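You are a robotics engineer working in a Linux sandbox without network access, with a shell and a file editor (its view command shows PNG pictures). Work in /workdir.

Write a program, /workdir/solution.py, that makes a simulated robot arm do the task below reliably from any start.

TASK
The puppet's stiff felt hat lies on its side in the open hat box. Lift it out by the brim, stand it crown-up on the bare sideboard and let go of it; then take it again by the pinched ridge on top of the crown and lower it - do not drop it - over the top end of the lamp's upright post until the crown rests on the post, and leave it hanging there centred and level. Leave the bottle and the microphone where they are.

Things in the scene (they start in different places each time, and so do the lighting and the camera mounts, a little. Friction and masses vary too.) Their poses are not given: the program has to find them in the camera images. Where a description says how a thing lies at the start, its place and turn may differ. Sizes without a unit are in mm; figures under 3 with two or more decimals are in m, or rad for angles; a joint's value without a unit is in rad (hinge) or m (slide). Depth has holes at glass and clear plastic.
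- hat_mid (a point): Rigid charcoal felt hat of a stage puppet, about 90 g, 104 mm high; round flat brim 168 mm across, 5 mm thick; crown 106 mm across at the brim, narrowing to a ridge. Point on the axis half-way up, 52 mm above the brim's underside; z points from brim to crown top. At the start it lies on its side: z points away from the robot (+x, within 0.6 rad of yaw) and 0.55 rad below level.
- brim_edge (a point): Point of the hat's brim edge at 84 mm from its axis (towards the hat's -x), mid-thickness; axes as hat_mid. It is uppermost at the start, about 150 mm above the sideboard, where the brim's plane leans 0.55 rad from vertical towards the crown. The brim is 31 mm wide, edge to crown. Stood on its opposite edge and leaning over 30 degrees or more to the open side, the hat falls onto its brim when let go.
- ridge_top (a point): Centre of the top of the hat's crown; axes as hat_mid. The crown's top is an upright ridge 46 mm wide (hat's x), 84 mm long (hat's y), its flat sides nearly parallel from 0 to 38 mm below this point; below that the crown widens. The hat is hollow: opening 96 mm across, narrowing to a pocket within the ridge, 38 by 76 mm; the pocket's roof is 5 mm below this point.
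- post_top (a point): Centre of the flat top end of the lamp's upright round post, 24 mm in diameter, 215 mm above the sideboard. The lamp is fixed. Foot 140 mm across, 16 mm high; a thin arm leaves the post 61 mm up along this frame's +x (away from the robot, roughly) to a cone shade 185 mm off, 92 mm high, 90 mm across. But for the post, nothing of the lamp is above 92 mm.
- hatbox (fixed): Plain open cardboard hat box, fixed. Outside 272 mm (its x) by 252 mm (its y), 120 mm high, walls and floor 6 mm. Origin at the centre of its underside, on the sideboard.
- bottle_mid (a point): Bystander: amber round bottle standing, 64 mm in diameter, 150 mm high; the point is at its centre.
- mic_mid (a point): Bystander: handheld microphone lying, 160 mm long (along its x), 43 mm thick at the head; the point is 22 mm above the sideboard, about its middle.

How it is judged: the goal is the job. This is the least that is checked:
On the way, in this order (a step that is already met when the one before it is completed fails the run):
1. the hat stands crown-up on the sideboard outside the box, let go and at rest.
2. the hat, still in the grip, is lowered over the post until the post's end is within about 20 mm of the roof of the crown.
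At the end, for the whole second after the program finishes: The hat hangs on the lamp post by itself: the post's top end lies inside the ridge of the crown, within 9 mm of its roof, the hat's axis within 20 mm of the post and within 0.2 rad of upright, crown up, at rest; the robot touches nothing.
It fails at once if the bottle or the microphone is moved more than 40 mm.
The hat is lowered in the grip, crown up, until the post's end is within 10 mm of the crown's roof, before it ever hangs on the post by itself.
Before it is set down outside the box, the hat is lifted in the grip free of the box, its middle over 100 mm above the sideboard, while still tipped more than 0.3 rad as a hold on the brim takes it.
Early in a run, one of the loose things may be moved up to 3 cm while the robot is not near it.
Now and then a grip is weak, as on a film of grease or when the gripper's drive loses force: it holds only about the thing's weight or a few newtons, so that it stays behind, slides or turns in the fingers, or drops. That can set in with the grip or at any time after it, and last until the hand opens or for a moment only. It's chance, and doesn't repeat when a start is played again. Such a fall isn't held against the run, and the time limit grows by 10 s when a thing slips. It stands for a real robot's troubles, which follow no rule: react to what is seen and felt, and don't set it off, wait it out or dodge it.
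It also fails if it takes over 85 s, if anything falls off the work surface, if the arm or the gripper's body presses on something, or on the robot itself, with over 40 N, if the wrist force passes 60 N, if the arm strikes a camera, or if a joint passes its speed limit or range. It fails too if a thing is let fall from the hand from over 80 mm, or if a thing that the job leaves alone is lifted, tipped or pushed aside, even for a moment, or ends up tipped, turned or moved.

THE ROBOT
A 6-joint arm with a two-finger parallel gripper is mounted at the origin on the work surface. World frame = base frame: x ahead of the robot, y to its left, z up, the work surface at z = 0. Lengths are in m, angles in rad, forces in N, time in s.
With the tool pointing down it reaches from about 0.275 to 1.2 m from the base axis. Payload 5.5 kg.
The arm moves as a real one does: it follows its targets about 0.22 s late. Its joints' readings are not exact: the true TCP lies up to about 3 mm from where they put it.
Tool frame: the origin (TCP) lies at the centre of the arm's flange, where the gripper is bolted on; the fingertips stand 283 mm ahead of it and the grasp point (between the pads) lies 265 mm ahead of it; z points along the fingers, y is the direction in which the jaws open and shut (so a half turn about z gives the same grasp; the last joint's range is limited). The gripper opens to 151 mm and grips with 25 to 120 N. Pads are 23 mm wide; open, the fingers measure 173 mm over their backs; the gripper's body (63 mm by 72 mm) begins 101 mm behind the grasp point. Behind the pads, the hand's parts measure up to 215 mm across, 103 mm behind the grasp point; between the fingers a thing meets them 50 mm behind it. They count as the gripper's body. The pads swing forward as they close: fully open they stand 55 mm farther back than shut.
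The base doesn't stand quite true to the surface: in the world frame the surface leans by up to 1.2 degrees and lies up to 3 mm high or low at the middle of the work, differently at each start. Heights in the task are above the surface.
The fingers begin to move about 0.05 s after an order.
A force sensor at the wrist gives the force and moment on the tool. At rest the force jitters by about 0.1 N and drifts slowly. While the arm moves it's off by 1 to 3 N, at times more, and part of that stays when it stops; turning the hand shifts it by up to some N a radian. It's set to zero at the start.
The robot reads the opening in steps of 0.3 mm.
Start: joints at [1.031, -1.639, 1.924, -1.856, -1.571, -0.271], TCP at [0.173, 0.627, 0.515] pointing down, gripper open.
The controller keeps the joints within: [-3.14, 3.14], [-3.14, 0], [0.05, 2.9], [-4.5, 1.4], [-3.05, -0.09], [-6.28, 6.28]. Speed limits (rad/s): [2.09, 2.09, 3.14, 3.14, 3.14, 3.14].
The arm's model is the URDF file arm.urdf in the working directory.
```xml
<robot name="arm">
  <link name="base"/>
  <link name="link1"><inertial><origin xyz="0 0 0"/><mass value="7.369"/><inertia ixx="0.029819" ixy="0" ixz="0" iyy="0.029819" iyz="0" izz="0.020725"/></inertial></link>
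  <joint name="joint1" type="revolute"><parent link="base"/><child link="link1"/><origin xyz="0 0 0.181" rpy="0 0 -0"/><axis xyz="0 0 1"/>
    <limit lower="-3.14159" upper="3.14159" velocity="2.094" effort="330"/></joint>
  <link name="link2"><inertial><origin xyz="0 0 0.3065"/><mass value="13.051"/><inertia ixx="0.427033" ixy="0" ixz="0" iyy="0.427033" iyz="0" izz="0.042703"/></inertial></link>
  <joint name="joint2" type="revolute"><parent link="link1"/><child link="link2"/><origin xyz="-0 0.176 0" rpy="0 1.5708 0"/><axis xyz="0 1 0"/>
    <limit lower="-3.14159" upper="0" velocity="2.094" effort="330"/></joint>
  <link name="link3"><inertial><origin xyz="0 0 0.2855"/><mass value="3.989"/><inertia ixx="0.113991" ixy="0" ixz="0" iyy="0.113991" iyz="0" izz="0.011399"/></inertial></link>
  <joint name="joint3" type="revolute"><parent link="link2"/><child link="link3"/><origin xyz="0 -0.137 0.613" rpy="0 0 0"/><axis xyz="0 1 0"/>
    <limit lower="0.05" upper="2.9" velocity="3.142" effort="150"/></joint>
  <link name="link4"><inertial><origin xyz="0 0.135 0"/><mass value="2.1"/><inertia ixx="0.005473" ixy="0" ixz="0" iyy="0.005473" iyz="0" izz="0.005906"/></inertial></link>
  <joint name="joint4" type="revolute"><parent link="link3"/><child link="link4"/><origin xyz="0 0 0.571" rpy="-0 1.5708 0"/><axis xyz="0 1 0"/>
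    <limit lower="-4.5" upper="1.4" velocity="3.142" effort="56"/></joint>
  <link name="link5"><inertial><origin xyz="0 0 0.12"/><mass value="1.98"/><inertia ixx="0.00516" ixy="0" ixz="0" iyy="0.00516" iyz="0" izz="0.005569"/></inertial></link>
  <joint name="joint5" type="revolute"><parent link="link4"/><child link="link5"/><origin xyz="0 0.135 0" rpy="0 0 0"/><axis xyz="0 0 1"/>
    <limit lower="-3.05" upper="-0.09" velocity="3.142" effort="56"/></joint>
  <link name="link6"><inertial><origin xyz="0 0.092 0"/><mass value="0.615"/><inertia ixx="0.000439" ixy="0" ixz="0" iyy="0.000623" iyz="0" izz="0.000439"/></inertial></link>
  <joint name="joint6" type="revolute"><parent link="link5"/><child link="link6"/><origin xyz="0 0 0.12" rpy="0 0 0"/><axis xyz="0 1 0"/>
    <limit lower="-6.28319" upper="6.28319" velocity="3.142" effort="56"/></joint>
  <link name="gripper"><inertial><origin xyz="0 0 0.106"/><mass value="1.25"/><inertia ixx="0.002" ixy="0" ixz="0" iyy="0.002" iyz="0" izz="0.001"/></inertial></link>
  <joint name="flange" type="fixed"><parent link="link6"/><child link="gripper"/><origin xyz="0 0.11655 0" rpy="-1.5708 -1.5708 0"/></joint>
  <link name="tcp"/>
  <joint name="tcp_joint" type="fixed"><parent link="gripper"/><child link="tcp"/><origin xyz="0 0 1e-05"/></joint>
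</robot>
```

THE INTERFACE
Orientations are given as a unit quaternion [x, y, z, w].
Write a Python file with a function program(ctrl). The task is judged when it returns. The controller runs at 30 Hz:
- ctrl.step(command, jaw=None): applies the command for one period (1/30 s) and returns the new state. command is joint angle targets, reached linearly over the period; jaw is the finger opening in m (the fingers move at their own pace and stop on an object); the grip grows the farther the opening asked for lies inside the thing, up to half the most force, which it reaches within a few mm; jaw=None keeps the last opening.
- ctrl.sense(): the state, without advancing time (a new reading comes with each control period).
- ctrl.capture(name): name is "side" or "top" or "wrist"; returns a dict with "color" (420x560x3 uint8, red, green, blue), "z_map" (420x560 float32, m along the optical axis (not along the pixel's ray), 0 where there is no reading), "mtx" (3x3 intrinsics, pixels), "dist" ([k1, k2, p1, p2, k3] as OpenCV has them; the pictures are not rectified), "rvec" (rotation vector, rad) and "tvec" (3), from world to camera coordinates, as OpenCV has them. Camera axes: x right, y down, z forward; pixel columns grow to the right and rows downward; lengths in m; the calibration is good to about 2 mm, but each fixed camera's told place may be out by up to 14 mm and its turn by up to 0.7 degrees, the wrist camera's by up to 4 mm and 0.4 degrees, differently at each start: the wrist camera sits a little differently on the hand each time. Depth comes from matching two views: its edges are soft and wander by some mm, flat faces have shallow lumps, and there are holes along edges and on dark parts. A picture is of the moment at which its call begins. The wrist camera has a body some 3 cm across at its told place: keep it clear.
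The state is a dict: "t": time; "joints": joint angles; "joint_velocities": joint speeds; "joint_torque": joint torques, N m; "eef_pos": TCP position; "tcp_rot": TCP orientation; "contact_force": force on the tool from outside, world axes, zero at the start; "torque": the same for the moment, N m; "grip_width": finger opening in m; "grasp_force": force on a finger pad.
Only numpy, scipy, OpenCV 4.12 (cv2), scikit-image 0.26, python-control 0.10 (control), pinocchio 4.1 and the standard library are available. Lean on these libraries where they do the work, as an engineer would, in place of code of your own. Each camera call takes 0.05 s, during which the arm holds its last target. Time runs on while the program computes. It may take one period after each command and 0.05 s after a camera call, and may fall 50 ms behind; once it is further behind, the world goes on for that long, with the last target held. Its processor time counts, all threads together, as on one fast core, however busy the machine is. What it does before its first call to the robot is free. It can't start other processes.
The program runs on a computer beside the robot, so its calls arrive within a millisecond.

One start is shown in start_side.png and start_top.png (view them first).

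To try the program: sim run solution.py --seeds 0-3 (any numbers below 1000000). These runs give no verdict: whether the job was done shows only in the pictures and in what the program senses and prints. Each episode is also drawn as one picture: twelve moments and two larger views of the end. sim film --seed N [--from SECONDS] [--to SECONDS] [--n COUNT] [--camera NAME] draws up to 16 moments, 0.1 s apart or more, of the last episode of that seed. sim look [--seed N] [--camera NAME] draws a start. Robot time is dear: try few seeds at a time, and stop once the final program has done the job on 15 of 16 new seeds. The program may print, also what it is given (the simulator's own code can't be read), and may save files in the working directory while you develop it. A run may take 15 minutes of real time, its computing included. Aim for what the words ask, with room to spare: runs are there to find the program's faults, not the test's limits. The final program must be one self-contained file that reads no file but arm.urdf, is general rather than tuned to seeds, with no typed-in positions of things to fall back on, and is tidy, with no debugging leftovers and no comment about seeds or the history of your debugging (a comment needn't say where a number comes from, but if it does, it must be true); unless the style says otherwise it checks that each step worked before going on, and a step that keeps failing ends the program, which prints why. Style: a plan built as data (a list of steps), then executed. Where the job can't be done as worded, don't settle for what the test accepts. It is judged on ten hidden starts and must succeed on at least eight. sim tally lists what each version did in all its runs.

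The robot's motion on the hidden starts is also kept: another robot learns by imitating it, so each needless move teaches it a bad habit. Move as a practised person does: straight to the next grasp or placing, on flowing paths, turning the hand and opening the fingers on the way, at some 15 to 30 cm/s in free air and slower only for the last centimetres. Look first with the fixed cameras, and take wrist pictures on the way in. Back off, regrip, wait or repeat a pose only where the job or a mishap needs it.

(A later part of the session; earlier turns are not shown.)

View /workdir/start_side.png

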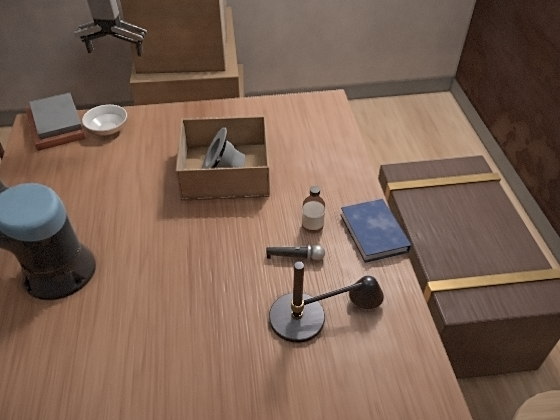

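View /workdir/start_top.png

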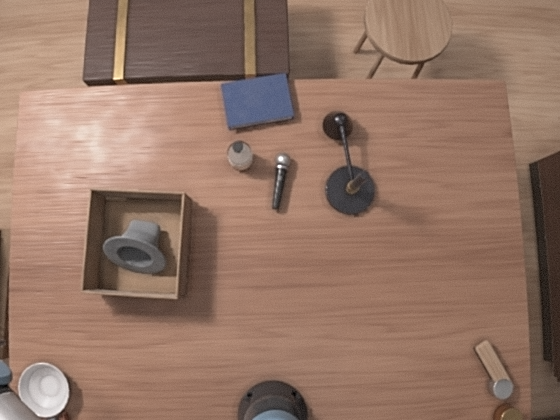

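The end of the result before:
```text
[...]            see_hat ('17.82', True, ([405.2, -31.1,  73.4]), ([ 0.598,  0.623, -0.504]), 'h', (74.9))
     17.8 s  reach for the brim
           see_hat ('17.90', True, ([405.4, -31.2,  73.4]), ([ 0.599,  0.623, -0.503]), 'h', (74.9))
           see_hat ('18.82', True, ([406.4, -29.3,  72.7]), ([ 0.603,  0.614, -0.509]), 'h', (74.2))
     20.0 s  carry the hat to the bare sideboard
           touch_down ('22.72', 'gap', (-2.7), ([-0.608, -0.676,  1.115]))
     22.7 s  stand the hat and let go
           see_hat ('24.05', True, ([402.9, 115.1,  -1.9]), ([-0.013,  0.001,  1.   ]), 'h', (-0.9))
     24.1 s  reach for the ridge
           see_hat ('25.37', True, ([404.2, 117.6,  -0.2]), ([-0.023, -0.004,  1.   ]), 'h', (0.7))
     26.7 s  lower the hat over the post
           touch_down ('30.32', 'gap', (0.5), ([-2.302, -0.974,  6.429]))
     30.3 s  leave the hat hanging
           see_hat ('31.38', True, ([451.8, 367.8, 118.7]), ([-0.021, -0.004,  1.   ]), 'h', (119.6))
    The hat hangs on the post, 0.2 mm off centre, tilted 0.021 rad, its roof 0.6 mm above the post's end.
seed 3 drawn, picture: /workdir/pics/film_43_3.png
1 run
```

View /workdir/pics/film_43_3.png

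```bash
cd /workdir; wc -l solution.py; awk 'length>120{print FILENAME": "FNR}' solution.py; sed -n '/^class Job/,/# Choosing/p' solution.py
```

```bash
cd /workdir; sed -n '/# Choosing/,$p' solution.py
```

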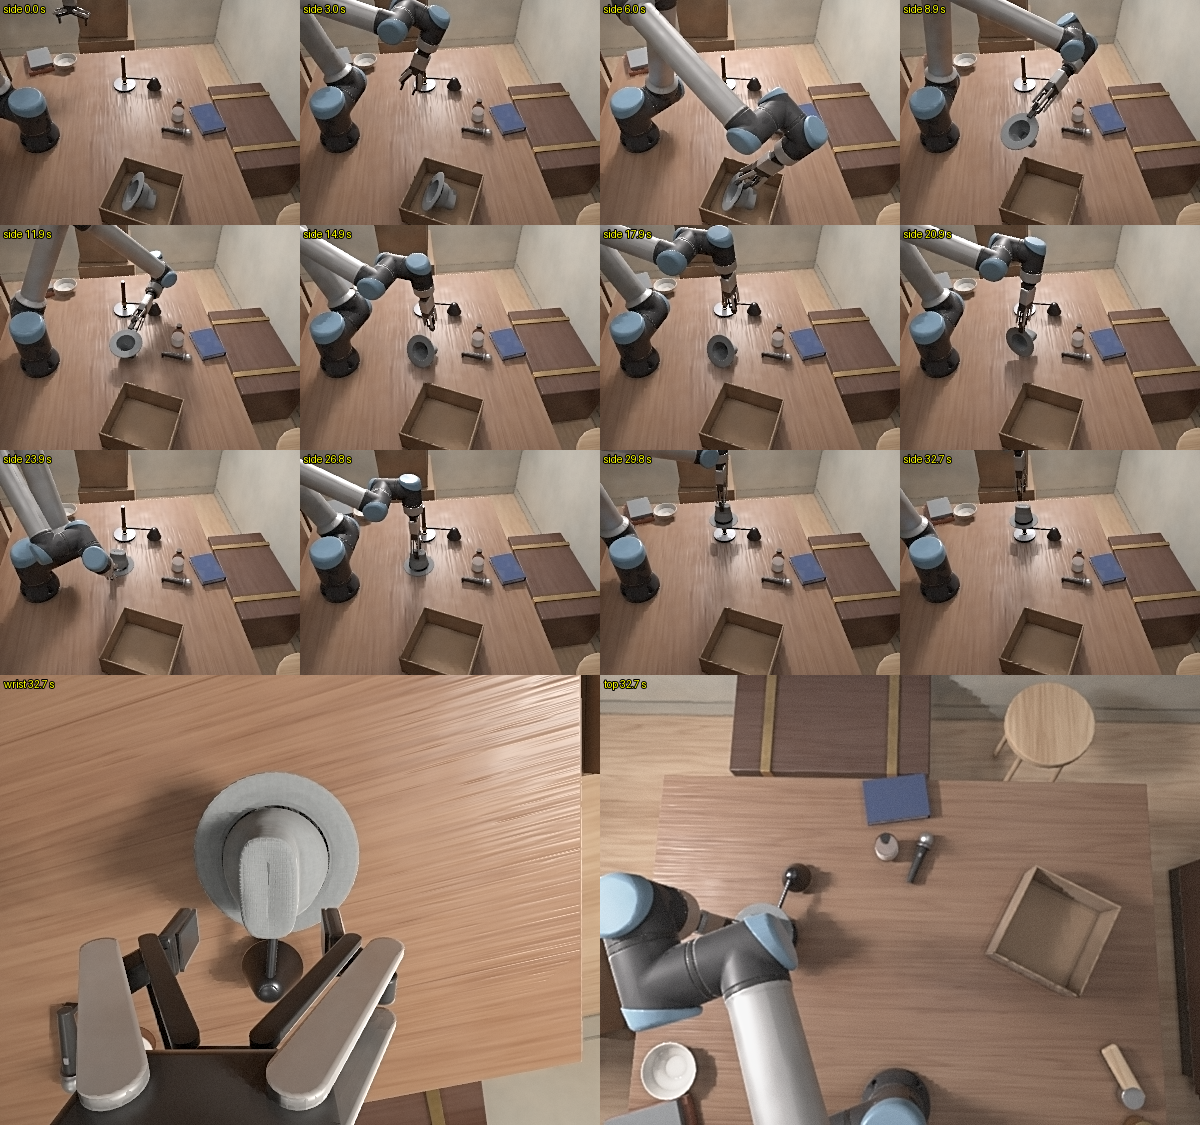

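```text
1326 solution.py
solution.py: 1127
class Job:
    """The robot with what it believes about the scene, and the actions that plans are made of."""

    def __init__(self, ctrl):
        self.arm, self.model = Arm(), HatModel()
        self.ctrl, self.state = ctrl, ctrl.sense()
        self.q, self.jaw = np.array(self.state["joints"]), self.state["grip_width"]
        self.home = self.hand
        self.scene, self.camera_error = None, np.zeros(3)
        self.hat = None                     # its pose when last seen or let go
        self.hold = self.held = None        # while in the grip: by what, and its pose in the hand
        self.stood = self.post_sighted = self.done = False

    # Sensing

    @property
    def hand(self):
        return self.arm.fk(np.array(self.state["joints"]))

    @property
    def target(self):
        return self.arm.fk(self.q)

    def look(self, name="wrist"):
        self.state = self.ctrl.sense()
        if name != "wrist":
            return View(self.ctrl, name, self.scene.shift[name] if self.scene else np.zeros(3))
        view = View(self.ctrl, name, -self.hand[:3, :3] @ self.camera_error)
        view.hide_hand(self.hand)
        return view

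    def calibrate_wrist(self):
        """The open pads are at a known place, so where they seem to be shows the camera's offset."""
        view, hand, jaw = View(self.ctrl, "wrist", np.zeros(3)), self.hand, self.state["grip_width"]
        self.arm.camera = np.linalg.inv(hand) @ frame(view.rotation.T, view.eye)
        mask = view.inside(hand, (-0.025, -0.1, fingertip(jaw) - 0.032), (0.025, 0.1, fingertip(jaw)))
        points, errors = local(hand, view.points[mask & view.smooth]), []
        for side in (-1, 1):
            pad = points[points[:, 1] * side > 0]
            face = pad[np.abs(pad[:, 0]) < 0.005]
            if len(face) < 10:
                return
            flank = pad[pad[:, 0] > np.percentile(pad[:, 0], 90) - 0.003]
            errors.append((np.median(flank[:, 0]) - PAD_HALF_WIDTH, np.median(face[:, 1]) - side * jaw / 2, 0))
        self.camera_error = np.clip(np.mean(errors, axis=0), -0.005, 0.005)

    def in_sight(self, point):
        """Whether the wrist camera has the point in its picture and clear of the fingers."""
        camera = self.hand @ self.arm.camera
        x, y, z = seen = local(camera, point)
        fingers = local(camera, self.arm.hand_spheres(self.hand[None], self.jaw)[0, :-1])
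        clear = np.linalg.norm(np.cross(fingers, unit(seen)), axis=1) > 0.8 * self.arm.hand_radii[:-1]
        return abs(x) < 0.62 * z and abs(y) < 0.45 * z and clear.all()

    def on_robot(self, points):
        hand = self.arm.hand_spheres(self.hand[None], self.state["grip_width"])[0]
        links = self.arm.link_spheres(np.array(self.state["joints"]))
        radii = np.r_[self.arm.hand_radii, self.arm.radii]
        distance, index = cKDTree(np.vstack([hand, links])).query(points, distance_upper_bound=0.15)
        return distance < np.r_[radii, 0][index] + 0.03

    def find_hat(self, views):
        """The hat's pose, however it lies, from the view that shows it best; or None."""
        best = (self.model.ENOUGH, None)
        for view in views:
            grey = np.flatnonzero(view.grey & view.smooth)
            stride = len(grey) // 4000 + 1
            points = view.points.reshape(-1, 3)[grey[::stride]].astype(float)
            heights = self.scene.height(points)
            points = points[(heights > 0.015) & (heights < 0.4) & self.scene.on_sideboard(points)]
            points = points[~self.on_robot(points) & (self.scene.distance(points, 0.03, 0) > 0.015)]
            if len(points) < 20:
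                continue
            blobs = cKDTree(points).query_ball_point(points[::len(points) // 60 + 1], 0.1)
            found = self.model.search(view, points[max(blobs, key=len)].mean(axis=0))
            best = max(best, found, key=lambda pair: pair[0])
            if best[0] > 4 * self.model.ENOUGH:
                break
        return best[1]

    def see_hat(self, view):
        """Update where the loose hat is from a wrist picture; tells whether it showed."""
        pose = self.model.track(view, self.hat)
        if pose is not None:
            self.hat = pose
        return pose is not None

    def see_held(self, view):
        """Update how the hat sits in the fingers; if the picture does not tell, the pads' word stands."""
        expected = self.hand @ self.held
        pose = self.model.track(view, expected)
        if pose is None:
            evidence, pose = self.model.search(view, expected[:3, 3])
            if evidence < self.model.ENOUGH:
                return
        self.held = np.linalg.inv(self.hand) @ pose
        if np.linalg.norm(pose[:3, 3] - expected[:3, 3]) > 0.04:
            raise Mishap("the hat has shifted far in the fingers")

    def standing(self):
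        centre = self.hat[:3, 3]
        return tilt(self.hat) < 0.08 and self.scene.height(centre) < 0.015 and not self.scene.in_box(centre)

    def from_roof(self, hat):
        """The post's end as seen from the centre of the crown's roof, in the hat's axes."""
        return local(hat, self.scene.post) - ROOF_HEIGHT * UP

    def over_post(self, hat):
        """Whether the post's end is inside the crown."""
        offset = self.from_roof(hat)
        return np.linalg.norm(offset[:2]) < 0.05 and -ROOF_HEIGHT < offset[2] < 0.02

    def gripping(self):
        force = self.state["grasp_force"]
        return force > 5 or (force > 0.05 and self.state["grip_width"] > self.hold.order + 0.0005)

    # Moving

    def command(self, q):
        self.q, self.state = q, self.ctrl.step(q, self.jaw)

    def wait(self, seconds):
        for _ in range(round(seconds / DT)):
            self.command(self.q)

    def halt(self):
        """Stay where the arm is, not where its target has got to."""
        self.command(np.array(self.state["joints"]))

    def arrive(self, tolerance):
        for _ in range(30):
            if np.linalg.norm(self.hand[:3, 3] - self.target[:3, 3]) < tolerance:
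                return
            self.command(self.q)
        raise Mishap("the hand did not get to its goal")

    def gaps(self, poses, jaws, held=None, joints=None, hat=None):
        """For each pose, the room left to obstacles, sideboard, the arm itself and a loose hat."""
        hand = spheres = self.arm.hand_spheres(poses, jaws)
        radii, gaps = self.arm.hand_radii, np.ones((len(poses), 4))
        if held is not None:
            spheres = np.hstack([hand, place(poses @ held, self.model.hull)])
            radii = np.r_[radii, np.full(len(self.model.hull), 0.003)]
        if joints is not None:
            links = np.array([self.arm.link_spheres(q) for q in joints])
            gaps[:, 2] = [self.arm.self_gap(*pair, radii) for pair in zip(links, spheres)]
            spheres = np.hstack([spheres, links[:, self.arm.FOREARM.start:]])
            radii = np.r_[radii, self.arm.radii[self.arm.FOREARM.start:]]
        gaps[:, 0] = (self.scene.distance(spheres, 0.11) - radii).min(axis=1)
        gaps[:, 1] = (self.scene.height(spheres) - radii).min(axis=1)
        if hat is not None:
            gaps[:, 3] = (self.model.distance(hat, hand) - self.arm.hand_radii).min(axis=1)
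        return gaps

    def route(self, q, goal, jaws, leave, enter, via=(), held=None, hat=None, turning=(0.0, 0.8), overshoot=0.0,
              spare=0.0):
        """The lowest clear arc that starts along `leave` and ends against `enter`, or None."""
        start = self.arm.fk(q)
        first, last = start[:3, 3], goal[:3, 3]
        raised, turning = np.zeros(2), np.array(turning)
        for _ in range(10):
            corners = [first + 0.4 * leave, first + leave + raised[0] * UP,
                       *(point + raised[1] * UP for point in via),
                       last + enter + raised[1] * UP, last + 0.4 * enter]
            route = Route(start, corners, goal, jaws, turning, overshoot)
            lack, progress = self.lack(route, held, hat, spare)
            if lack.max() <= 0:
                if not route.solve(self.arm, q):
                    return None
                lack, progress = self.lack(route, held, hat, spare)
                if lack.max() <= 0:
                    return route
                if lack[2] > 0:     # the arm is in its own way, which height does not cure
                    return None
            weights = np.array([1 - progress, progress])
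            raised += weights / (weights @ weights) * np.clip(1.5 * lack.max(), 0.015, 0.06)
            turning[0] = min(turning[0] + 0.04 * (progress < 0.1), turning[1] - 0.25)
        return None

    def lack(self, route, held, hat, spare):
        """By how much each kind of gap falls short along the route, and how far across it is worst."""
        above = route.left[route.checked] >= -1e-4
        index, joints = route.checked[above], None if route.joints is None else route.joints[above]
        gaps = self.gaps(route.poses[index], route.jaws[index], held, joints, hat)
        gone, to_go = (apart(route.positions[index], end)[:, None] for end in route.positions[[0, -1]])
        # Near either end the room asked for tapers to what there is at that end.
        wanted = np.minimum(gaps[0] + 0.25 * gone, gaps[-1] + 0.25 * to_go) - (0.009, 0.004, 0.01, 0.004)
        lack = np.minimum(wanted, np.array([MARGIN, MARGIN, 0.02, 0.015]) + spare) - gaps
        worst = lack.max(axis=1).argmax()
        return lack.max(axis=0), gone[worst, 0] / (gone[worst, 0] + to_go[worst, 0] + 1e-6)

    def direct(self, corners, goal, **shape):
        """A short path whose shape is given by the job itself."""
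        route = Route(self.target, corners, goal, (self.jaw, self.jaw), **shape)
        return route if route.solve(self.arm, self.q) else None

    def follow(self, route, speed=CRUISE, arrival=0.05, creep_zone=0.0):
        """Drive along the route, yielding the way left after each period so that the caller can look and feel."""
        if route is None:
            raise Mishap("there is no clear way")
        route.pace(self.arm, speed, arrival, creep_zone)
        bump = max(BUMP_FORCE, np.linalg.norm(self.state["contact_force"]) + 10)
        clock, left, applied, rate = 0.0, route.length, np.zeros(6), np.zeros(6)
        while True:
            # A new aim is blended in, critically damped; the path waits for it if little way is left.
            pending = route.correction - applied
            rate += DT * (64 * pending - 16 * rate)
            applied += DT * rate
            size = np.linalg.norm(pending[:3]) + 0.05 * np.linalg.norm(pending[3:])
            if clock >= route.times[-1] and size < 0.0005:
                return
            clock += DT / (1 + (size / (0.002 + 0.25 * max(left, 0))) ** 2)
            pose, jaw, left = route.at(clock)
            q = self.arm.ik(frame(turn(applied[3:]) @ pose[:3, :3], pose[:3, 3] + applied[:3]), self.q)
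            if (q is None or not np.all((q > self.arm.lower - 0.1) & (q < self.arm.upper + 0.1))
                    or np.any(np.abs(q - self.q) > 0.85 * DT * self.arm.model.velocityLimit)):
                raise Mishap("the arm cannot follow")
            if not self.hold:
                self.jaw = jaw
            self.command(q)
            if np.linalg.norm(self.state["contact_force"]) > bump:
                self.halt()
                raise Mishap("the hand met something")
            if self.hold and not self.gripping():
                raise Mishap("the hat slipped from the fingers")
            yield left

    def travel(self, route, **pace):
        for _ in self.follow(route, **pace):
            pass

    def withdraw(self, distance):
        """Back the hand off along its fingers."""
        goal = self.target @ frame(np.eye(3), -distance * UP)
        self.travel(self.direct([(self.target[:3, 3] + goal[:3, 3]) / 2], goal), arrival=CRUISE)

    def touch_down(self, route, gap, watch):
        """Follow a route that ends on contact; gap() is the way still to fall, watch() looks and re-aims."""
        by_brim = self.hold is BRIM
        threshold, window, arrival, creep_zone = (1.0, 0.012, 0.03, 0.0) if by_brim else (3.0, 0.006, 0.007, 0.002)
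        felt = []
        for left in self.follow(route, arrival=arrival, creep_zone=creep_zone):
            watch(left)
            if left > (0.08 if by_brim else 0.15) or left > route.length / 2:
                continue
            if by_brim:     # held out on a lever, the load shows far more cleanly in the moment
                lever = np.cross(self.model.lowest(self.hand @ self.held) - self.state["eef_pos"], UP)
                felt.append(lever @ self.state["torque"] / (lever @ lever))
            else:
                felt.append(self.state["contact_force"][2])
            rise = felt[-1] - np.median(felt[-9:-3]) if len(felt) > 9 else 0
            if gap() < window and rise > threshold:
                self.halt()
                return
            if gap() < ROOF_HEIGHT and rise > 9:
                self.halt()
                if gap() > 2 * window:
                    raise Mishap("the hat was stopped on the way down")
                return
        # Nothing was felt: a weak grip lets the hat ride up in the fingers instead.
        self.arrive(0.001)
        self.see_held(self.look())
        if abs(gap()) > 0.005:
            raise Mishap("the hat came to rest on nothing")

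    # Choosing
```

```text
    # Choosing

    def choose_grasp(self):
        """The handiest grasp of the hat as it lies, and the joints that take it."""
        hat, hand, sides = self.hat, self.target, (1, -1)
        if tilt(hat) < 1.0:
            grasps = [Grasp(RIDGE, hat[:3, 0] * side) for side in sides]
        elif tilt(hat) > 2.8:
            grasps = [Grasp(NUDGE, hat[:3, 0] * side, swing) for side in sides for swing in (0, np.pi)]
        else:
            grasps = []
        if 0.6 < tilt(hat) <= 2.8:
            grasps += [Grasp(BRIM, hat[:3, 2] * side, swing) for side in sides for swing in (0, 0.35, -0.35, 0.7, -0.7)]
        options = []
        for grasp in grasps:
            pose = grasp.pose(hat)
            q = self.arm.ik(pose, self.q)
            if not self.arm.reachable(q):
                continue
            room = self.gaps(pose[None], grasp.hold.opening, joints=[q])[0].min()
            cost = 3 * (np.pi - tilt(pose)) + 0.5 * angle_between(hand, pose) + 100 * max(0.02 - room, 0)
            if grasp.hold is NUDGE:
                cost -= 50 * self.scene.distance(2 * pose[:3, 3] - hat[:3, 3] - 0.08 * UP)
            if room > 0:
                options.append((cost, grasp))
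        for _, grasp in sorted(options, key=lambda option: option[0]):
            route = self.reach_route(grasp)
            if route:
                return grasp, route.joints[-1]
        raise Mishap("the hat lies where the hand cannot take it")

    def reach_route(self, grasp):
        goal, start = grasp.pose(self.hat), self.target
        offset = local(goal, start[:3, 3])
        leave, enter = 0 * UP, np.linalg.norm(offset) / 2
        if np.linalg.norm(offset[:2]) > 0.008 or angle_between(start, goal) > 0.15:
            enter = np.clip(0.4 * np.linalg.norm(offset), 0.06, 0.09)
            if apart(start[:3, 3], goal[:3, 3]) < 0.15 and start[2, 3] < goal[2, 3]:
                leave = UP * (goal[2, 3] + 0.04 - start[2, 3])
        return self.route(self.q, goal, (self.jaw, grasp.hold.opening), leave, -enter * goal[:3, 2], hat=self.hat)

    def resting_pose(self, hold, held, spot):
        """The hand's pose as the held hat first meets the sideboard at the spot."""
        centre = self.scene.raise_to_world(spot.centre)
        if hold is RIDGE:
            return self.level_pose(held, spot.heading, centre)
        ahead = spot.heading * np.cos(BRIM_SLOPE) - UP * np.sin(BRIM_SLOPE)
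        crown = spot.heading * np.sin(BRIM_SLOPE) + UP * np.cos(BRIM_SLOPE)
        pose = frame(axes(crown * np.sign(held[1, 2]), ahead), np.zeros(3))
        pose[:3, 3] = centre + BRIM_RADIUS * spot.heading - self.model.lowest(pose @ held)
        return pose

    def level_pose(self, held, heading, centre):
        """The hand's pose, its y towards the heading, that holds the hat level on the centre."""
        normal = self.scene.normal
        rotation = axes(unit(heading - normal * (heading @ normal)), -normal)
        rotation = turn_onto(rotation @ held[:3, 2], normal) @ rotation
        return frame(rotation, centre - rotation @ held[:3, 3])

    def lift(self, hand, held):
        """How a carry starts: up and out of the box, and away from whatever the hat lies against."""
        rise = UP * (0.16 if self.scene.in_box((hand @ held)[:3, 3]) else 0.05)
        hull, ways = place(hand @ held, self.model.hull), ring(0.02, 0, 8)
        if self.scene.distance(hull, berth=0).min() > 0.02:
            return rise
        room = self.scene.distance(hull + ways[:, None], berth=0).min(axis=1)
        return rise + 1.5 * ways[room.argmax()]

    def carry_route(self, q, hold, held, spot, spare=0.0):
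        leave = self.lift(self.arm.fk(q), held)
        return self.route(q, self.resting_pose(hold, held, spot), (hold.width, hold.width), leave, UP * 0.07,
                          held=held, turning=(0.75 * leave[2], 0.85), overshoot=0.008, spare=spare)

    def choose_spot(self, q, hold, held):
        """The cheapest spot with a clear way to it; the longer the search, the less room to spare it asks for."""
        spots = (spot for spot, pose in self.spots(self.arm.fk(q), hold, held) if self.suits(spot, pose, q, hold, held))
        for spare, spot in zip(np.linspace(0.006, -0.006, 16), spots):
            if self.carry_route(q, hold, held, spot, spare):
                return spot
        raise Mishap("there is no clear way to a bare place")

    def spots(self, hand, hold, held):
        """Bare places and headings, with the hand's pose at each, in order of the way and turning they cost."""
        scene = self.scene
        grid = np.mgrid[-0.2:0.9:0.03, -0.7:0.7:0.03, 0:1].reshape(3, -1).T
        grid = grid[(np.linalg.norm(grid, axis=1) > 0.3) & (apart(grid, scene.post) > 0.21)]
        grid = grid[scene.on_sideboard(grid[:, None] + ring(0.2, 0, 8)).all(axis=1)]
        room = scene.distance(scene.raise_to_world(grid) + 0.01 * UP) - BRIM_RADIUS
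        grid, room = grid[room > 0.045], room[room > 0.045]
        headings = ring(1, 0, 24)
        at_origin = np.array([self.resting_pose(hold, held, Spot(np.zeros(3), way)) for way in headings])
        turns = np.array([angle_between(hand, pose) for pose in at_origin])
        way = apart(grid, (hand @ held)[:3, 3]) + apart(grid, scene.post) + 2 * np.maximum(0.08 - room, 0)
        onward = np.arccos(np.abs(flat(scene.post - grid) @ headings.T).clip(0, 1))
        cost = way[:, None] + 0.3 * turns + 0.1 * onward
        order = np.column_stack(np.unravel_index(np.argsort(cost, axis=None), cost.shape))
        tried = Counter()
        for first in range(0, min(len(order), 3000), 200):
            cells, ways = order[first:first + 200].T
            poses = at_origin[ways]
            poses[:, :3, 3] += scene.raise_to_world(grid[cells]) - scene.offset * UP
            fits = self.gaps(poses, 0.03)[:, 0] > MARGIN + 0.01
            fits &= apart(poses[:, :3, 3] - WRIST_TO_GRASP * poses[:, :3, 2], np.zeros(3)) > 0.33
            for cell, index, pose in zip(cells[fits], ways[fits], poses[fits]):
                tried[index] += 1
                if tried[index] <= 12:
                    yield Spot(grid[cell], headings[index]), pose

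    def suits(self, spot, pose, q, hold, held):
        """Whether the arm has room at the spot to set the hat down, let go and take the ridge."""
        poses = [pose, frame(axes(spot.heading * np.sign(pose[:3, 1] @ spot.heading), -UP),
                             self.scene.raise_to_world(spot.centre) + HAT_HEIGHT * UP)]
        if hold is BRIM:
            poses.insert(1, self.peel(pose, pose @ held)[-1])
        joints = []
        for pose in poses:
            q = self.arm.ik(pose, q)
            if not self.arm.reachable(q) or q[2] > 2.65:
                return False
            joints.append(q)
        gaps = np.vstack([self.gaps(poses[0][None], hold.width, held, joints[:1]),
                          self.gaps(np.array(poses[1:]), RIDGE.opening, joints=joints[1:])])
        return gaps[:, 0].min() > MARGIN and gaps[:, 2].min() > MARGIN

    def peel(self, hand, hat, jaw=0.024):
        """Hand poses that let the brim's near edge down on the lower finger and slide out from under it."""
        heading = flat(hand[:3, 2])
        pivot = self.model.lowest(hat)
        span = (pivot - hand[:3, 3]) @ hand[:3, 2] + 0.005
        lower_tip = np.array([0, -np.sign(hand[2, 1]) * jaw / 2, fingertip(jaw)])
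        pivot = pivot + hand[:3, 0] * ((hand[:3, 3] - pivot) @ hand[:3, 0])
        poses = []
        for u in (1 / 3, 2 / 3, 1):
            slope, overlap = BRIM_SLOPE + u * (0.11 - BRIM_SLOPE), 0.022 - 0.016 * u
            rotation = turn(np.cross(UP, heading) * u * (PEEL_SLOPE - BRIM_SLOPE)) @ hand[:3, :3]
            edge = pivot + span * (UP * np.sin(slope) - heading * np.cos(slope))
            poses.append(frame(rotation, edge + rotation @ (overlap * UP - lower_tip)))
        return poses + [frame(poses[-1][:3, :3], poses[-1][:3, 3] - 0.02 * heading)]

    # Actions

    def survey(self):
        self.scene = None
        top, side = self.look("top"), self.look("side")
        self.calibrate_wrist()
        self.scene = Scene(top, side, self.on_robot)
        self.hat = self.find_hat(self.look(name) for name in ("top", "side"))
        if self.hat is None:
            raise Mishap("the hat is not to be seen")

    def reach(self, grasp):
        """Bring the open fingers round the hat, correcting by wrist pictures on the way in."""
        route, goal = self.reach_route(grasp), grasp.pose(self.hat)
        mark = 0.19 if grasp.hold is BRIM else LAST_LOOK
        for _ in self.follow(route):
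            distance = np.linalg.norm(goal[:3, 3] - self.hand[:3, 3])
            if distance > mark or (distance > LAST_LOOK and not self.in_sight(place(self.hat, 0.03 * UP[None])[0])):
                continue
            if self.see_hat(self.look()):
                before, goal = goal, grasp.pose(self.hat)
                if angle_between(before, goal) > 0.5 or np.linalg.norm(goal[:3, 3] - route.goal[:3, 3]) > 0.08:
                    raise Mishap("the hat lies otherwise than it did")
                route.aim(goal)
                mark = LAST_LOOK if distance > LAST_LOOK + 0.02 else -1
            elif distance < LAST_LOOK - 0.015:
                raise Mishap("the hat is not where it was")
            else:
                mark = distance - 0.015 if distance < LAST_LOOK else max(distance - 0.04, LAST_LOOK)
        self.arrive(0.003)

    def grip(self, hold):
        self.jaw = hold.order
        widths = []
        for _ in range(30):
            self.command(self.q)
            widths.append(self.state["grip_width"])
            if len(widths) > 5 and widths[-3] - widths[-1] < 0.0004:
                break
        self.hold = hold
        force = self.state["grasp_force"]
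        closed_on_it = self.gripping() and abs(widths[-1] - hold.width) < 0.008
        if not closed_on_it or force < 10:
            self.let_go()
            raise Mishap(f"the grip is only {force:.0f} N" if closed_on_it else "the fingers did not close on it")
        self.held = np.linalg.inv(self.hand) @ self.hat

    def let_go(self, opening=None):
        """Open the fingers, and wait until the pads are off the felt."""
        self.jaw = opening or self.hold.opening
        clear = min(self.state["grip_width"] + 0.012, self.jaw - 0.001)
        self.hold = self.held = None
        for _ in range(20):
            self.command(self.q)
            if self.state["grip_width"] > clear:
                return
        raise Mishap("the fingers do not open")

    def set_down(self, spot):
        """Carry the hat to the spot and lower it until it meets the sideboard."""
        hold = self.hold
        route = self.carry_route(self.q, hold, self.held, spot) or self.carry_route(self.q, hold, self.held, spot, -0.01)
        looked = False

        def gap():
            return self.scene.height(self.model.lowest(self.hand @ self.held))

        def watch(left):
            nonlocal looked
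            if not looked and left < 0.06 and gap() < LAST_LOOK:
                looked = True
                view = self.look()
                self.scene.sight_sideboard(view, self.scene.raise_to_world(spot.centre))
                self.see_held(view)
                route.aim(self.resting_pose(hold, self.held, spot))

        self.touch_down(route, gap, watch)

    def lay_down(self):
        """Loosen the hold and let the brim down flat, or simply let go of the ridge."""
        hand, hat = self.target, self.hand @ self.held
        if self.hold is RIDGE:
            self.hat = hat
            self.let_go()
            self.withdraw(0.05)
        else:
            centre = self.model.lowest(hat) - BRIM_RADIUS * flat(hand[:3, 2])
            self.hat = frame(turn_onto(hat[:3, 2], UP) @ hat[:3, :3], centre)
            *corners, end = self.peel(hand, hat)
            self.let_go(0.024)
            self.travel(self.direct([pose[:3, 3] for pose in corners], end), speed=0.15)
        self.arrive(0.004)
        if not (self.see_hat(self.look()) and self.standing()):
            raise Mishap("the hat does not stand crown-up")
        self.stood = True

    def draw_back(self):
        """Take the hat from close by the post to where the wrist camera can see the post again."""
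        hat, heading = self.target @ self.held, flat(self.target[:3, 1])
        leave = hat[:3, 2] * (ROOF_HEIGHT + 0.04) if self.over_post(hat) else self.lift(self.target, self.held)
        aside = heading * (0.22 if heading @ (hat[:3, 3] - self.scene.post) > 0 else -0.22)
        goal = self.level_pose(self.held, heading, self.scene.post + aside + 0.04 * UP)
        self.travel(self.route(self.q, goal, (self.jaw, self.jaw), leave, 0 * UP, held=self.held), arrival=CRUISE)

    def hang(self):
        """Carry the hat over the post and lower it until the crown rests on the post's end."""
        scene, hand = self.scene, self.target
        hat, heading = hand @ self.held, flat(hand[:3, 1])
        way = flat(scene.post - hat[:3, 3])
        if not self.post_sighted:
            # The wrist camera sees past the brim along the jaws' line, best on its own side of it.
            side = 1 if heading @ way > 0 else -1
            bearing = np.arctan2(way @ flat(hand[:3, 0]), side * way @ heading)
            heading = turn(UP * side * (bearing - np.clip(bearing, -0.45 if side > 0 else 0.0, 0.6))) @ heading
        post_mark, hat_mark = 0.17, 0.06

        def goal():
            return self.level_pose(self.held, heading, scene.post - ROOF_HEIGHT * scene.normal)

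        def gap():
            offset = self.from_roof(self.hand @ self.held)
            return -offset[2] if np.linalg.norm(offset[:2]) < 0.03 else np.inf

        def watch(left):
            nonlocal post_mark, hat_mark
            distance = apart((self.hand @ self.held)[:3, 3], scene.post)
            if 0.1 < distance < post_mark and self.in_sight(scene.post):
                view = self.look()
                self.see_held(view)
                hat = self.hand @ self.held
                self.post_sighted |= scene.sight_post(view, lambda points: self.model.distance(hat, points) < 0.012)
                post_mark = 0 if self.post_sighted else distance - 0.015
                route.aim(goal())
            elif distance <= 0.1 and not self.post_sighted:
                raise Mishap("the wrist camera did not get sight of the post")
            elif left < hat_mark and gap() < hat_mark:
                hat_mark = -np.inf
                self.see_held(self.look())
                route.aim(goal())

        end, enter = goal()[:3, 3], scene.normal * (ROOF_HEIGHT + 0.035)
        if self.over_post(hat):
            route = self.direct([hand[:3, 3] + 0.03 * hat[:3, 2], end + 0.03 * UP], goal(), overshoot=0.006)
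        else:
            before_post = end + enter - way * min(0.16, apart(hat[:3, 3], scene.post))
            route = self.route(self.q, goal(), (self.jaw, self.jaw), self.lift(hand, self.held), enter,
                               [before_post], self.held, turning=(0.02, 0.45), overshoot=0.006)
        try:
            self.touch_down(route, gap, watch)
        except Mishap:
            if self.gripping() and self.over_post(self.hand @ self.held):
                self.post_sighted = False       # it may not be where it seemed
            raise

    def leave_hanging(self):
        self.hat = self.hand @ self.held
        self.let_go()
        self.withdraw(0.08)
        self.arrive(0.005)
        if not self.see_hat(self.look()):
            raise Mishap("the hat did not stay on the post")
        offset = self.from_roof(self.hat)
        if tilt(self.hat) > 0.12 or np.linalg.norm(offset[:2]) > 0.012 or abs(offset[2]) > 0.007:
            raise Mishap("the hat hangs askew")
        print(f"The hat hangs on the post, {1000 * np.linalg.norm(offset[:2]):.1f} mm off centre, "
              f"tilted {tilt(self.hat):.3f} rad, its roof {-1000 * offset[2]:.1f} mm above the post's end.")
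        self.done = True

    def tip_over(self):
        """Press the brim of an upside-down hat until it falls on its side."""
        hand, hat = self.target, self.hat
        side = flat(hand[:3, 3] - hat[:3, 3])
        pivot = hat[:3, 3] + HAT_HEIGHT * hat[:3, 2] + RIDGE_HALF_WIDTH * side
        arm = hand[:3, 3] - (FINGERTIP + 0.006) * UP - pivot
        arc = [pivot + turn(np.cross(UP, side) * angle) @ arm + FINGERTIP * UP for angle in (0, 0.17, 0.34, 0.5)]
        self.travel(self.direct(arc[:-1], frame(hand[:3, :3], arc[-1])), speed=0.08)
        self.arrive(0.003)
        self.withdraw(0.14)
        self.regroup()
        if tilt(self.hat) > 2.8:
            raise Mishap("the hat is still upside down")

    def regroup(self):
        """After a mishap, find out where the hat is now."""
        self.wait(0.2)
        if self.hold and self.gripping():
            self.see_held(self.look())
            return
        if self.hold:
            self.let_go()
            self.wait(0.2)
        self.hat = None
        for _ in range(10):
            before, self.hat = self.hat, self.find_hat(self.look(name) for name in ("top", "side", "wrist"))
            if self.hat is None:
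                self.stand_back()
                continue
            self.see_hat(self.look())       # the wrist camera is the truer one, where it can see
            if before is not None and np.linalg.norm(before[:3, 2:] - self.hat[:3, 2:], axis=0) @ (0.1, 1) < 0.01:
                self.stood |= self.standing()
                return
        raise Mishap("the hat is not to be seen at rest")

    def stand_back(self):
        """Clear the cameras' view: first upwards, then back to where the arm began."""
        hand = self.target
        if self.scene.height(hand[:3, 3]) < 0.3 and apart(hand[:3, 3], self.home[:3, 3]) > 0.01:
            rise = (0.32 - self.scene.height(hand[:3, 3])) * UP
            goal = frame(axes(flat(hand[:3, 1]), -UP), hand[:3, 3] - 0.04 * hand[:3, 2] + rise)
            self.travel(self.route(self.q, goal, (self.jaw, self.jaw), -0.04 * hand[:3, 2], -0.3 * rise))
        elif apart(hand[:3, 3], self.home[:3, 3]) > 0.01:
            self.travel(self.route(self.q, self.home, (self.jaw, self.jaw), 0.02 * UP, 0.05 * UP))
        self.arrive(0.005)


def make_plan(job):
    """The steps from how things are now to the end of the job."""
    hold, held, q, plan = job.hold, job.held, job.q, []

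    def take(grasp):
        return [Step(f"reach for the {grasp.hold.part}", job.reach, (grasp,)),
                Step(f"grip the {grasp.hold.part}", job.grip, (grasp.hold,))]

    if not hold:
        grasp, q = job.choose_grasp()
        if grasp.hold is NUDGE:
            return [take(grasp)[0], Step("tip the hat on to its side", job.tip_over)]
        hold, held = grasp.hold, np.linalg.inv(grasp.pose(job.hat)) @ job.hat
        plan += take(grasp)
    if hold is BRIM or not job.stood:
        spot = job.choose_spot(q, hold, held)
        jaws = spot.heading * np.sign(job.resting_pose(hold, held, spot)[:3, 1] @ spot.heading)
        plan += [Step("carry the hat to the bare sideboard", job.set_down, (spot,)),
                 Step("stand the hat and let go", job.lay_down),
                 *take(Grasp(RIDGE, jaws))]
    elif not job.post_sighted and apart((job.arm.fk(q) @ held)[:3, 3], job.scene.post) < 0.18:
        plan.append(Step("draw back from the post", job.draw_back))
    return plan + [Step("lower the hat over the post", job.hang),
                   Step("leave the hat hanging", job.leave_hanging)]


def program(ctrl):
    cv2.setNumThreads(1)
    job, failures = Job(ctrl), Counter()
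    survey = Step("look the scene over", job.survey)
    plan = [survey]
    while not job.done:
        name = "plan"
        try:
            plan = plan or make_plan(job)
            step = plan.pop(0)
            name = step.name
            print(f"{job.state['t']:5.1f} s  {name}")
            step.action(*step.arguments)
        except Mishap as mishap:
            failures[name] += 1
            print(f"{job.state['t']:5.1f} s  failed to {name}: {mishap}")
            if failures[name] == ATTEMPTS:
                print(f"Giving up: {ATTEMPTS} attempts to {name} have failed.")
                return
            plan = [Step("find the hat again", job.regroup) if job.scene else survey]
```

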